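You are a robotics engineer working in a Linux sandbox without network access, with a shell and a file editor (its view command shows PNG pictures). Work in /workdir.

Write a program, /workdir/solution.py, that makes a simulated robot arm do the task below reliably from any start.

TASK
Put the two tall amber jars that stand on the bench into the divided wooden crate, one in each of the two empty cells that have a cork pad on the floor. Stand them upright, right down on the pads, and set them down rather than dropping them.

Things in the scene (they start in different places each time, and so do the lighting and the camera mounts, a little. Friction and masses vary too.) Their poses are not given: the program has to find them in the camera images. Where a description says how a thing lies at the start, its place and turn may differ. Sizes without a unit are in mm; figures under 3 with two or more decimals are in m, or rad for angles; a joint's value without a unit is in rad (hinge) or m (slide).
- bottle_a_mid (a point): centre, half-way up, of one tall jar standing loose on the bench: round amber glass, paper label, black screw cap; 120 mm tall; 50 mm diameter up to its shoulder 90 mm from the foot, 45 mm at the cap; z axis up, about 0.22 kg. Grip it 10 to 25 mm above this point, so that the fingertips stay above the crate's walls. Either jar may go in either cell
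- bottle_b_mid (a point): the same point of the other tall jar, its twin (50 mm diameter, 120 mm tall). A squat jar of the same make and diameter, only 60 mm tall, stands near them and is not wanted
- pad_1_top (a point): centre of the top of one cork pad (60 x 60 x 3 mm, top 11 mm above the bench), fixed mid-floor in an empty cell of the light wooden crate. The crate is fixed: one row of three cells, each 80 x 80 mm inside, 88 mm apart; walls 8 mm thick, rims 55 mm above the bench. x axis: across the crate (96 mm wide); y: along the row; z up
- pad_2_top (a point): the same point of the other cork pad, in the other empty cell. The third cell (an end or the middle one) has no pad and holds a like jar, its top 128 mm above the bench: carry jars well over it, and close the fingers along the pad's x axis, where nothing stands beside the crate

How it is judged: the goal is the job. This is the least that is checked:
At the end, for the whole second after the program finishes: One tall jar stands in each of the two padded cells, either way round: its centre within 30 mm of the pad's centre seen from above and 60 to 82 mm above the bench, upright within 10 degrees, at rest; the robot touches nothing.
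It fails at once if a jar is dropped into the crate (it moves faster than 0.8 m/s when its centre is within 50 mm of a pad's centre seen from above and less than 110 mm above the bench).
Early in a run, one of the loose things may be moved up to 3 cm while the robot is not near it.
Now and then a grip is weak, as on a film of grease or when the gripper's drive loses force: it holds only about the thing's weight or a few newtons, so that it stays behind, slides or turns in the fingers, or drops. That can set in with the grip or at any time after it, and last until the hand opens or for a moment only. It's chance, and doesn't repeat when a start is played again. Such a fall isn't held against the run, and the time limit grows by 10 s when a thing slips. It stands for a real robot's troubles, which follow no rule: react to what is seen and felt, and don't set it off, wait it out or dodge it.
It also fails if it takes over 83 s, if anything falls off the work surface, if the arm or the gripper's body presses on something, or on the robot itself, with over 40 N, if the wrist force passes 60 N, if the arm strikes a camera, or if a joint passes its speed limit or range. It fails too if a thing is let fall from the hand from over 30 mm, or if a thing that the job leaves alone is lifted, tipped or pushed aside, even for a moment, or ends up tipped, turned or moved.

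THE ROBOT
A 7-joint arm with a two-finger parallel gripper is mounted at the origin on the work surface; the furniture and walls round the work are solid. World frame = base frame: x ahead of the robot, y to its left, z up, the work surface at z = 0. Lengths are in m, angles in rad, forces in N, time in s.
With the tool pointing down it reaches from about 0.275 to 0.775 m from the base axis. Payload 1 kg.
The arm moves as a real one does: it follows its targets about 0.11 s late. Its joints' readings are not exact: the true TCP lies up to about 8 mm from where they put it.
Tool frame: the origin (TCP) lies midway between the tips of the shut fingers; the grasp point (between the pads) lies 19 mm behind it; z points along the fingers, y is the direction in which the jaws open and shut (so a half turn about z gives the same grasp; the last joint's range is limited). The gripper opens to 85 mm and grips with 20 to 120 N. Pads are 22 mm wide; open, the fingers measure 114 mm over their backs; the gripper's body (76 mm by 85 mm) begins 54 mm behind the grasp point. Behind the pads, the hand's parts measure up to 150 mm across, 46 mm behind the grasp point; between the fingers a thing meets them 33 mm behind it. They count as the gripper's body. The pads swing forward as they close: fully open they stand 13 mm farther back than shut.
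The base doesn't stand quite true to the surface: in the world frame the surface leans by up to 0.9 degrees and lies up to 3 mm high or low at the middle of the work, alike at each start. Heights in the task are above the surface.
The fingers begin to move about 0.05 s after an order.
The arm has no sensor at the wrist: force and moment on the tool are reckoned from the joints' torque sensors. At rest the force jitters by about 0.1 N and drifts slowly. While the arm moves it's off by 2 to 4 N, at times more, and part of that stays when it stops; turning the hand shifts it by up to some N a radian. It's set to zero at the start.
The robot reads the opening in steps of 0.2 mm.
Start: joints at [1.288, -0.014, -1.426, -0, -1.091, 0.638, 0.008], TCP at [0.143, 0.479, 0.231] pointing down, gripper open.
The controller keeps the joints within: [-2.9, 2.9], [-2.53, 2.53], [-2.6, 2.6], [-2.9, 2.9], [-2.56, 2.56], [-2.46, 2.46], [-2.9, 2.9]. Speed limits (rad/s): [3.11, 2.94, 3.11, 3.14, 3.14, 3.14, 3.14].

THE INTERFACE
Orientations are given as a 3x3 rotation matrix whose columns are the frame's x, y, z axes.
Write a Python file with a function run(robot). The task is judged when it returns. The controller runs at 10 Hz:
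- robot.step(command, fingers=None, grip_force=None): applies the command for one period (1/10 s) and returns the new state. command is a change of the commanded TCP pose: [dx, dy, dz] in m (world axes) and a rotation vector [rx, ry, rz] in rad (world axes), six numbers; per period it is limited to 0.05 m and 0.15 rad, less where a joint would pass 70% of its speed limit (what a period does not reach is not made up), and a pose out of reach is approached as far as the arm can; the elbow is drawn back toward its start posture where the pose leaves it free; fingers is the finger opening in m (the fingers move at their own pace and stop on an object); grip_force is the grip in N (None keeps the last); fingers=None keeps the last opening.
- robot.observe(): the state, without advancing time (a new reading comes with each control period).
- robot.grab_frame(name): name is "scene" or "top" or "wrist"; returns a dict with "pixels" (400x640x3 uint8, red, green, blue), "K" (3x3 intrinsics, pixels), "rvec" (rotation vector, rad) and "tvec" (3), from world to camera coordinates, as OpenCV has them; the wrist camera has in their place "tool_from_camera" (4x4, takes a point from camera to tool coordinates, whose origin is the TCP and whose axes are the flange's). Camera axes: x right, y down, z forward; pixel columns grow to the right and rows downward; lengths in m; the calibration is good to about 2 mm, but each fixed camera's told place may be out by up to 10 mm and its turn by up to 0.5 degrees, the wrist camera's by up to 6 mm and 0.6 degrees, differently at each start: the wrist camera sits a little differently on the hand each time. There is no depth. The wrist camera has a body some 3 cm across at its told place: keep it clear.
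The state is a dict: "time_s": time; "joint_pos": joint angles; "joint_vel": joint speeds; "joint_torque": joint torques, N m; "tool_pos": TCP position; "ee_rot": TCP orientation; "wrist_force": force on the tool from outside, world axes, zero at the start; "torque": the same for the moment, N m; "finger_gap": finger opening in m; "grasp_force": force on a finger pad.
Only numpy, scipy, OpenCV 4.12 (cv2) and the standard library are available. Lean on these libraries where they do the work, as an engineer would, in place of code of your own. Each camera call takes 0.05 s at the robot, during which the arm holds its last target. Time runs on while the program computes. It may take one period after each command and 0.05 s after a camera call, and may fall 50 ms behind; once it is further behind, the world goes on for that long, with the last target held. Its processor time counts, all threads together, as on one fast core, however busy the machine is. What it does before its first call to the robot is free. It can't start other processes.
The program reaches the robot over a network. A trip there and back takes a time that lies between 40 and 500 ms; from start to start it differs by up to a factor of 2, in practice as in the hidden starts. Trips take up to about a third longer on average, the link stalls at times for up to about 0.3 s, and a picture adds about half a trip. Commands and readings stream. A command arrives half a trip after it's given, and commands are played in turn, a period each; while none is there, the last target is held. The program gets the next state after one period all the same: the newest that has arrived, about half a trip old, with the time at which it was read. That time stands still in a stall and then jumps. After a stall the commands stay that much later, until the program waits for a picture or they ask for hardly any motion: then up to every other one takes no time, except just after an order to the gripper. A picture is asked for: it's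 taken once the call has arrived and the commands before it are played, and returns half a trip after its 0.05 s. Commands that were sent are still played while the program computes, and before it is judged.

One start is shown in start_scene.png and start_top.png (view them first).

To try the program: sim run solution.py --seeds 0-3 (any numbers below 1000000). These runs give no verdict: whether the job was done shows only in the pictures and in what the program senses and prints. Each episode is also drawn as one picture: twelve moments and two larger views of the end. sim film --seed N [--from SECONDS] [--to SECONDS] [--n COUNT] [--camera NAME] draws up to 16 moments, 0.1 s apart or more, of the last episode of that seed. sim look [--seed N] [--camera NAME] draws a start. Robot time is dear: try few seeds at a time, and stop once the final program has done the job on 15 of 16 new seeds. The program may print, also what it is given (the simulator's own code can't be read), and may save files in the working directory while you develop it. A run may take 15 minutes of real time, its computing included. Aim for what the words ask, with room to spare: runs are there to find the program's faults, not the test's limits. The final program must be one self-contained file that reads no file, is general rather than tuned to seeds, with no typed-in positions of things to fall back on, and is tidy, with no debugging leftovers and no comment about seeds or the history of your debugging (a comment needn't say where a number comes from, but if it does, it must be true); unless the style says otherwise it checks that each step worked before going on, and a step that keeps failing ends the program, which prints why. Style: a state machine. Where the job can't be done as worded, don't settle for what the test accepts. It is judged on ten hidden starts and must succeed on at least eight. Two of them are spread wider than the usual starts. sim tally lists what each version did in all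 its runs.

View /workdir/start_scene.png

View /workdir/start_top.png

```bash
cd /workdir; ls -la; sim --help; sim run --help; sim look --help; sim film --help; nproc; python3 -V
```

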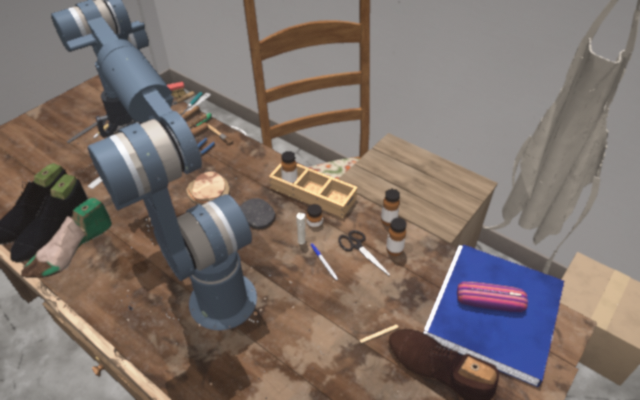

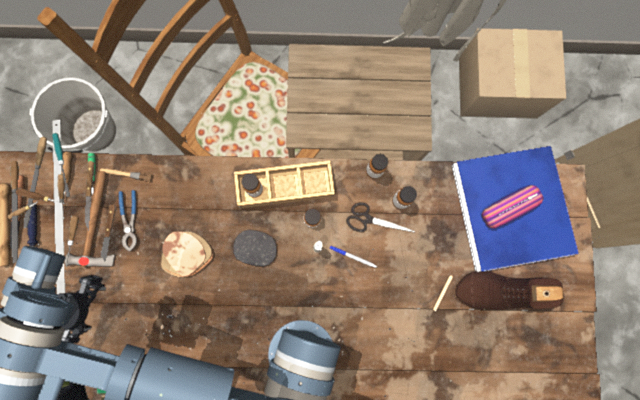

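```text
total 764
drwxr-xr-x  3 agent agent   4096 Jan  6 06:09 .
drwxr-xr-x 23 root  root    4096 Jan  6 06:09 ..
drwxr-xr-x  2 agent agent   4096 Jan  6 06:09 pics
-rw-r--r--  1 agent agent 311747 Jan  1  1970 start_scene.png
-rw-r--r--  1 agent agent 453187 Jan  1  1970 start_top.png
usage: sim [-h] {run,look,film,tally} ...

positional arguments:
  {run,look,film,tally}

options:
  -h, --help            show this help message and exit
usage: sim run [-h] [--seeds SEEDS] [--film] program

positional arguments:
  program

options:
  -h, --help     show this help message and exit
  --seeds SEEDS
  --film
usage: sim look [-h] [--seed SEED] [--camera CAMERA]

options:
  -h, --help       show this help message and exit
  --seed SEED
  --camera CAMERA
usage: sim film [-h] [--seed SEED] [--from START] [--to STOP] [--n N]
                [--camera CAMERA]

options:
  -h, --help       show this help message and exit
  --seed SEED
  --from START
  --to STOP
  --n N
  --camera CAMERA
4
Python 3.13.15
```

```bash
cd /workdir; for s in 1 2 3 4 5 6; do sim look --seed $s --camera top; done; sim look --seed 1 --camera wrist; sim look --seed 1; ls -la pics; sim tally
```

```text
picture: /workdir/pics/look_1.png
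picture: /workdir/pics/look_2.png
picture: /workdir/pics/look_3.png
picture: /workdir/pics/look_4.png
picture: /workdir/pics/look_5.png
picture: /workdir/pics/look_6.png
picture: /workdir/pics/look_7.png
picture: /workdir/pics/look_8.png
total 3376
drwxr-xr-x 2 agent agent   4096 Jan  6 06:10 .
drwxr-xr-x 3 agent agent   4096 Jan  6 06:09 ..
-rw-r--r-- 1 agent agent 452360 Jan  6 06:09 look_1.png
-rw-r--r-- 1 agent agent 457388 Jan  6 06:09 look_2.png
-rw-r--r-- 1 agent agent 452452 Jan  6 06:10 look_3.png
-rw-r--r-- 1 agent agent 454944 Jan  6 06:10 look_4.png
-rw-r--r-- 1 agent agent 455972 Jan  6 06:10 look_5.png
-rw-r--r-- 1 agent agent 451401 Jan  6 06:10 look_6.png
-rw-r--r-- 1 agent agent 388262 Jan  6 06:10 look_7.png
-rw-r--r-- 1 agent agent 319430 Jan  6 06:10 look_8.png
no runs yet
```

```bash
cd /workdir; python3 -c "
import cv2,numpy as np
im=[cv2.imread(f'pics/look_{i}.png') for i in range(1,9)]
print([i.shape for i in im])
cv2.imwrite('m.png',np.vstack([np.hstack(im[i:i+2]) for i in range(0,8,2)]))"
```

View /workdir/m.png

```text
[(400, 640, 3), (400, 640, 3), (400, 640, 3), (400, 640, 3), (400, 640, 3), (400, 640, 3), (400, 640, 3), (400, 640, 3)]
```

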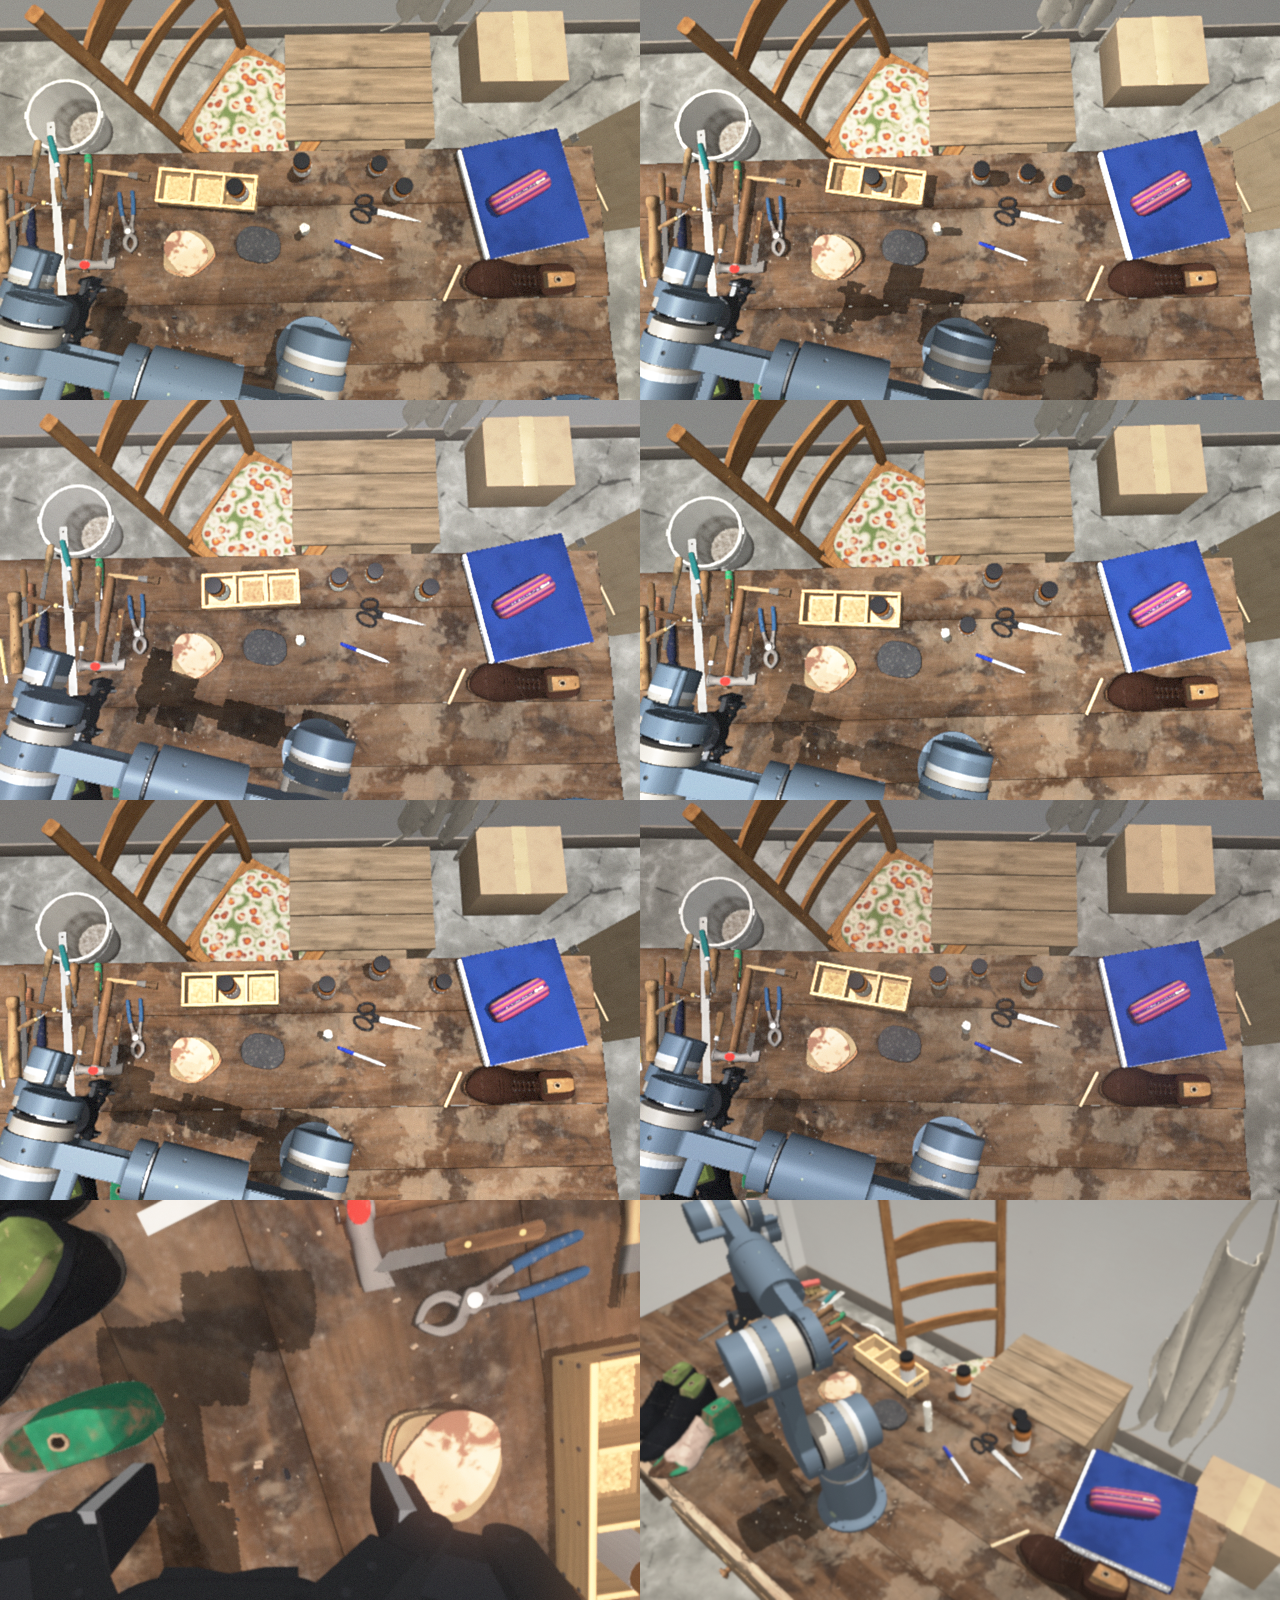

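```bash
cd /workdir; mkdir -p data; cat > probe0.py <<'E'
import numpy as np, pickle, time
def run(robot):
    np.set_printoptions(precision=4,suppress=True)
    s=robot.observe(); print(s)
    d={}
    for n in ('scene','top','wrist'):
        f=robot.grab_frame(n); d[n]=f
        print(n,{k:v for k,v in f.items() if k!='pixels'}, robot.observe()['time_s'])
    pickle.dump((s,d),open('data/p0.pkl','wb'))
E
sim run probe0.py --seeds 1
```

```text
seed 1: ran (1.8 s)
  peaks (forces smoothed over 0.04 s; joint_speed as a share of its limit): {'wrist_N': 0.07, 'joint_speed': 0.0}
  printed:
    {'time_s': 0.0, 'joint_pos': array([ 1.2876, -0.0138, -1.4268,  0.0001, -1.0915,  0.6384,  0.0076]), 'joint_vel': array([-0.0026,  0.    ,  0.0035,  0.0021,  0.0016,  0.0025,  0.001 ]), 'joint_torque': array([  0.0991, -34.7543,  36.5149,  -0.9911,   2.0167,  -0.0053,
             0.0246]), 'tool_pos': array([0.1432, 0.4787, 0.2307]), 'ee_rot': array([[ 0.2867,  0.958 , -0.0004],
           [ 0.958 , -0.2867, -0.0012],
           [-0.0013, -0.    , -1.    ]]), 'wrist_force': array([0., 0., 0.]), 'torque': array([ 0.0036, -0.0083,  0.0025]), 'grasp_force': 0.0, 'finger_gap': 0.085306}
    scene {'K': array([[531.386 ,   0.    , 313.5906],
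           [  0.    , 531.386 , 195.5794],
           [  0.    ,   0.    ,   1.    ]]), 'rvec': array([ 2.1852, -1.043 ,  0.4293]), 'tvec': array([-0.2745,  0.2901,  1.4329])} 0.1333
    top {'K': array([[486.4967,   0.    , 316.5223],
           [  0.    , 486.4967, 202.4363],
           [  0.    ,   0.    ,   1.    ]]), 'rvec': array([ 2.1354, -2.1741,  0.1714]), 'tvec': array([-0.0055,  0.3946,  1.3174])} 0.2917
    wrist {'K': array([[352.4841,   0.    , 309.3122],
           [  0.    , 352.4841, 203.0143],
           [  0.    ,   0.    ,   1.    ]]), 'tool_from_camera': array([[-0.001 , -0.966 , -0.2587,  0.0664],
           [ 1.    , -0.001 , -0.0001,  0.014 ],
           [-0.0002, -0.2587,  0.966 , -0.1419],
           [ 0.    ,  0.    ,  0.    ,  1.    ]])} 0.4667
1 run
```

```bash
cd /workdir; cat > t0.py <<'E'
import pickle,numpy as np,cv2
np.set_printoptions(precision=3,suppress=True)
s,d=pickle.load(open('data/p0.pkl','rb'))
for n in('scene','top'):
    R=cv2.Rodrigues(d[n]['rvec'])[0]; print(n,-R.T@d[n]['tvec'],R[2])
f=d['top'];R=cv2.Rodrigues(f['rvec'])[0];C=-R.T@f['tvec']
def bp(u,v,z):
    r=R.T@np.linalg.solve(f['K'],[u,v,1]);return C+r*(z-C[2])/r[2]
for n,p in dict(a=(302,160,.12),b=(404,186,.12),sq=(378,163,.06),c=(235,187,.128),edge=(300,150,0),edge2=(100,153,0),book=(465,190,0),stick=(304,228,.09),cr=(158,168,.055)).items():print(n,bp(*p))
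cv2.imwrite('m.png',np.vstack([cv2.resize(d[n]['pixels'][y:y+150,140:460,::-1],None,fx=4,fy=4,interpolation=cv2.INTER_CUBIC) for n,y in(('top',130),('scene',125))]))
E
python3 t0.py
```

View /workdir/m.png

```text
scene [-0.444 -0.696  1.237] [ 0.543  0.429 -0.722]
top [0.203 0.011 1.36 ] [ 0.142 -0.017 -0.99 ]
a [0.494 0.025 0.12 ]
b [ 0.421 -0.239  0.12 ]
sq [ 0.496 -0.182  0.06 ]
c [0.424 0.197 0.128]
edge [0.551 0.031 0.   ]
edge2 [0.551 0.601 0.   ]
book [ 0.427 -0.437  0.   ]
stick [0.319 0.023 0.09 ]
cr [0.493 0.418 0.055]
```

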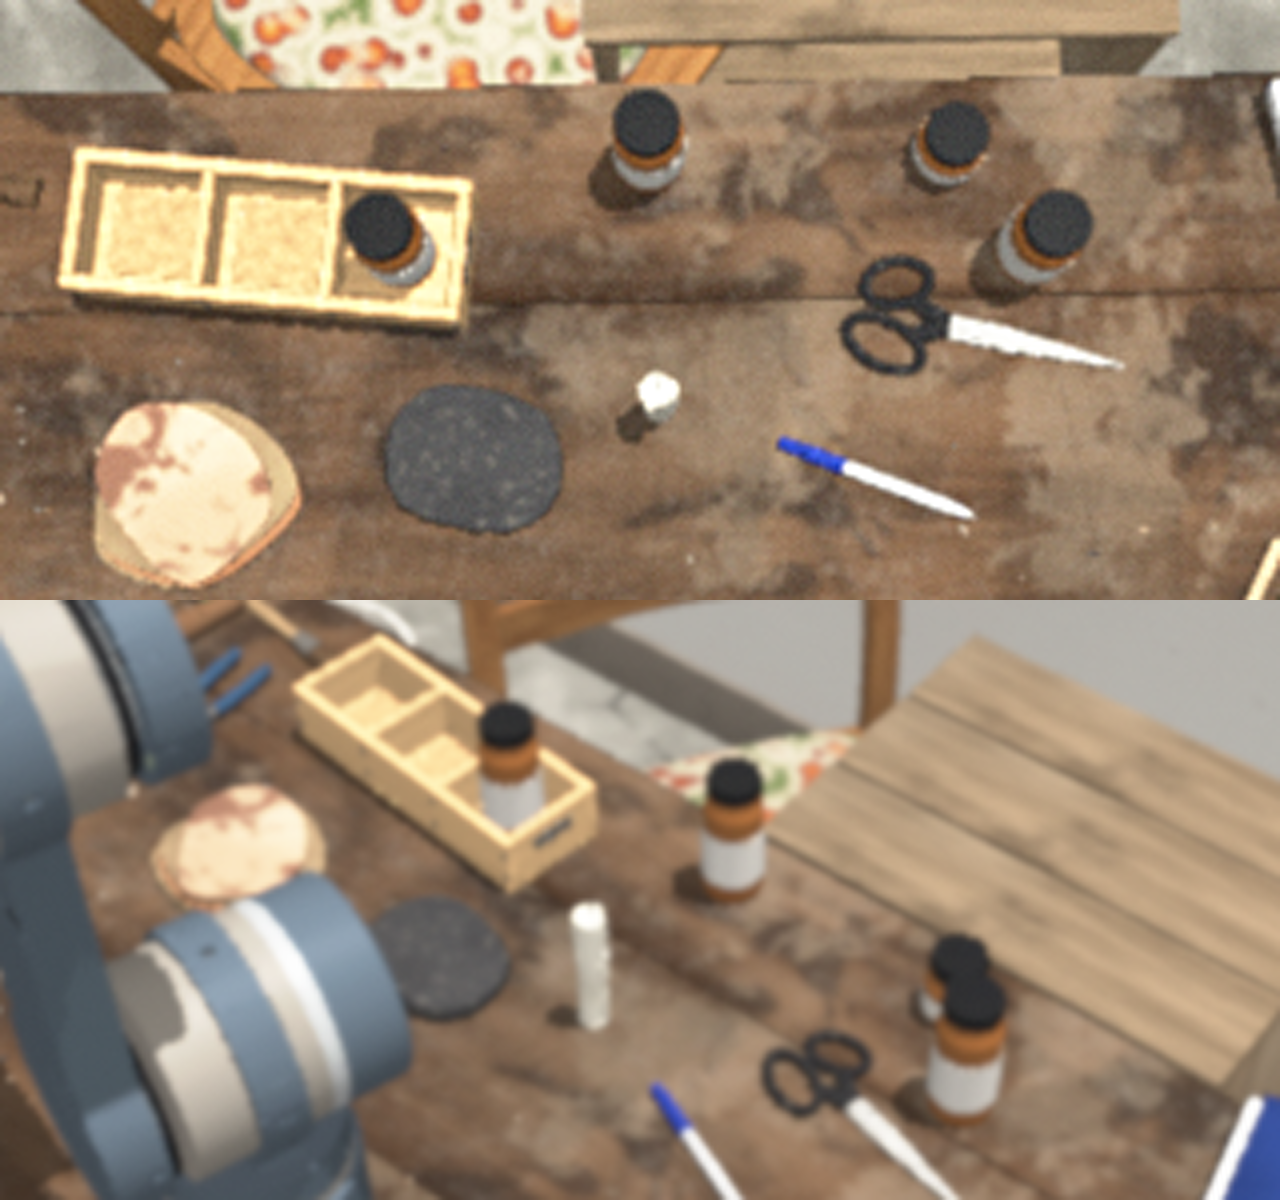

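```bash
cd /workdir; cat > probe1.py <<'E'
import numpy as np, pickle, time, os, glob
from scipy.spatial.transform import Rotation as Rot
def down(yaw):
    c,s=np.cos(yaw),np.sin(yaw); return np.array([[c,s,0],[s,-c,0],[0,0,-1.]])
def run(robot):
    np.set_printoptions(precision=4,suppress=True)
    s=robot.observe(); P=s['tool_pos'].copy(); R=s['ee_rot'].copy()
    log=[];shots=[]
    def step(c,f=None):
        s=robot.step(c,fingers=f); log.append((np.array(c),s)); return s
    def shot(n):
        f=robot.grab_frame(n); shots.append((n,f,robot.observe()))
    def move(p,yaw,f=None):
        nonlocal P,R
        d=np.array(p)-P; w=Rot.from_matrix(down(yaw)@R.T).as_rotvec()
        n=int(max(np.linalg.norm(d)/.025,np.linalg.norm(w)/.07,4))+1
        u=np.linspace(0,1,n+1);u=u*u*(3-2*u)
        for k in np.diff(u): step(np.r_[d*k,w*k],f)
        for k in range(4): step(np.zeros(6))
        P=np.array(p);R=down(yaw)
        shot('wrist'); s=robot.observe()
        print(round(s['time_s'],2),s['tool_pos']-P,Rot.from_matrix(R@s['ee_rot'].T).as_rotvec(),s['joint_pos'],s['wrist_force'])
    shot('top');shot('scene')
    move([.44,.22,.23],np.pi/2)
    move([.44,.12,.19],np.pi/2,0.0)
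    move([.44,-.05,.17],np.pi/2,0.05)
    move([.44,-.2,.17],np.pi/2,.085)
    move([.42,-.15,.2],0.)
    shot('top');shot('scene')
    pickle.dump((log,shots),open('data/p1_%d.pkl'%len(glob.glob('data/p1_*')),'wb'))
E
sim run probe1.py --seeds 2; sim run probe1.py --seeds 3;  sim run probe1.py --seeds 7
python3 -c "
import cv2,numpy as np,pickle
cols=[]
for i in range(3):
    l,s=pickle.load(open(f'data/p1_{i}.pkl','rb'))
    cols.append(np.vstack([f['pixels'][...,::-1] for n,f,_ in s if n=='wrist']))
    print(s[2][1]['tool_from_camera'],s[2][1]['K'])
cv2.imwrite('m.png',np.hstack(cols))"
```

View /workdir/m.png

```text
seed 2: ran (10.46 s)
  peaks (forces smoothed over 0.04 s; joint_speed as a share of its limit): {'wrist_N': 1.74, 'joint_speed': 0.33}
  printed:
    2.42 [ 0.0002 -0.0002  0.0008] [-0.0006  0.001   0.0002] [ 0.4708 -0.039  -1.4496  0.0001 -1.1023  0.6275 -1.0998] [-1.104   0.0857  1.403 ]
    3.47 [0.001  0.0002 0.0011] [-0.0019  0.0009  0.0009] [ 0.273  -0.1352 -1.6163  0.0016 -1.1303  0.5288 -1.2967] [1.0919 0.0439 0.1589]
    4.72 [-0.0004  0.0008  0.0004] [-0.0016 -0.0007 -0.0008] [-0.1044 -0.1702 -1.6893  0.0016 -1.1368  0.4866 -1.6759] [0.8889 0.3971 1.6477]
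    5.97 [-0.0003  0.0007 -0.0005] [-0.0024 -0.0016 -0.0001] [-0.4191 -0.046  -1.5823  0.0016 -1.0795  0.5282 -1.99  ] [-0.195   0.807   0.3435]
    8.82 [0.0006 0.0006 0.0008] [-0.0008  0.0024 -0.0001] [-0.3342 -0.1714 -1.6272  0.0016 -1.1499  0.5339 -0.3341] [ 0.6757 -2.9237 -0.0401]
seed 2 drawn, picture: /workdir/pics/film_2_2.png
1 run
seed 3: ran (10.79 s)
  peaks (forces smoothed over 0.04 s; joint_speed as a share of its limit): {'wrist_N': 1.73, 'joint_speed': 0.33}
  printed:
    2.52 [ 0.0002 -0.0002  0.0008] [-0.0005  0.0009  0.0002] [ 0.4708 -0.0389 -1.4496  0.0001 -1.1023  0.6275 -1.0998] [-1.4525 -0.4119 -1.143 ]
    3.62 [0.001  0.0003 0.0012] [-0.0019  0.001   0.0008] [ 0.2731 -0.1353 -1.6163  0.0016 -1.1303  0.5287 -1.2967] [-1.098   0.3492 -2.3166]
    4.9 [-0.0005  0.0008  0.0004] [-0.0017 -0.0008 -0.0008] [-0.1044 -0.1702 -1.6894  0.0016 -1.1368  0.4866 -1.6759] [-1.688   1.1149  0.1437]
    6.19 [-0.0002  0.0006 -0.0005] [-0.0024 -0.0015 -0.0001] [-0.4192 -0.046  -1.5822  0.0016 -1.0794  0.5283 -1.99  ] [ 0.3239  1.5536 -1.2818]
    9.08 [0.0005 0.0003 0.0008] [-0.0001  0.0021 -0.    ] [-0.3342 -0.1714 -1.6272  0.0008 -1.15    0.5339 -0.3341] [ 0.8955 -1.1046 -1.1842]
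seed 3 drawn, picture: /workdir/pics/film_3_3.png
1 run
seed 7: ran (10.45 s)
  peaks (forces smoothed over 0.04 s; joint_speed as a share of its limit): {'wrist_N': 1.74, 'joint_speed': 0.33}
  printed:
    2.42 [ 0.0002 -0.0002  0.0008] [-0.0006  0.001   0.0002] [ 0.4708 -0.039  -1.4496  0.0001 -1.1023  0.6275 -1.0998] [-1.6283  1.2698  0.1805]
    3.47 [0.001  0.0002 0.0011] [-0.0019  0.0009  0.0009] [ 0.273  -0.1352 -1.6163  0.0015 -1.1303  0.5288 -1.2967] [ 0.1195  0.36   -0.2988]
    4.72 [-0.0005  0.0008  0.0004] [-0.0016 -0.0007 -0.0008] [-0.1044 -0.1702 -1.6893  0.0015 -1.1368  0.4866 -1.6759] [-0.2027  2.1844  1.7347]
    5.97 [-0.0003  0.0007 -0.0005] [-0.0024 -0.0016 -0.0001] [-0.4191 -0.046  -1.5823  0.0015 -1.0795  0.5282 -1.99  ] [-0.2062  1.0936  0.1152]
    8.82 [0.0006 0.0006 0.0008] [-0.0008  0.0024 -0.0001] [-0.3342 -0.1714 -1.6271  0.0015 -1.1499  0.5339 -0.3342] [ 0.7019 -2.8824  0.1009]
seed 7 drawn, picture: /workdir/pics/film_4_7.png
1 run
[[-9.81582663e-04 -9.65963618e-01 -2.58676100e-01  6.63864220e-02]
 [ 9.99999502e-01 -9.94828596e-04 -7.96901760e-05  1.39710879e-02]
 [-1.80360571e-04 -2.58676049e-01  9.65964114e-01 -1.41909336e-01]
 [ 0.00000000e+00  0.00000000e+00  0.00000000e+00  1.00000000e+00]] [[352.48412536   0.         309.31221518]
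 [  0.         352.48412536 203.01427356]
 [  0.           0.           1.        ]]
[[-9.81582663e-04 -9.65963618e-01 -2.58676100e-01  6.63906833e-02]
 [ 9.99999502e-01 -9.94828596e-04 -7.96901760e-05  1.39833011e-02]
 [-1.80360571e-04 -2.58676049e-01  9.65964114e-01 -1.41908806e-01]
 [ 0.00000000e+00  0.00000000e+00  0.00000000e+00  1.00000000e+00]] [[352.48412536   0.         309.31221518]
 [  0.         352.48412536 203.01427356]
 [  0.           0.           1.        ]]
[[-9.81582663e-04 -9.65963618e-01 -2.58676100e-01  6.63955888e-02]
 [ 9.99999502e-01 -9.94828596e-04 -7.96901760e-05  1.39859561e-02]
 [-1.80360571e-04 -2.58676049e-01  9.65964114e-01 -1.41915977e-01]
 [ 0.00000000e+00  0.00000000e+00  0.00000000e+00  1.00000000e+00]] [[352.48412536   0.         309.31221518]
 [  0.         352.48412536 203.01427356]
 [  0.           0.           1.        ]]
```

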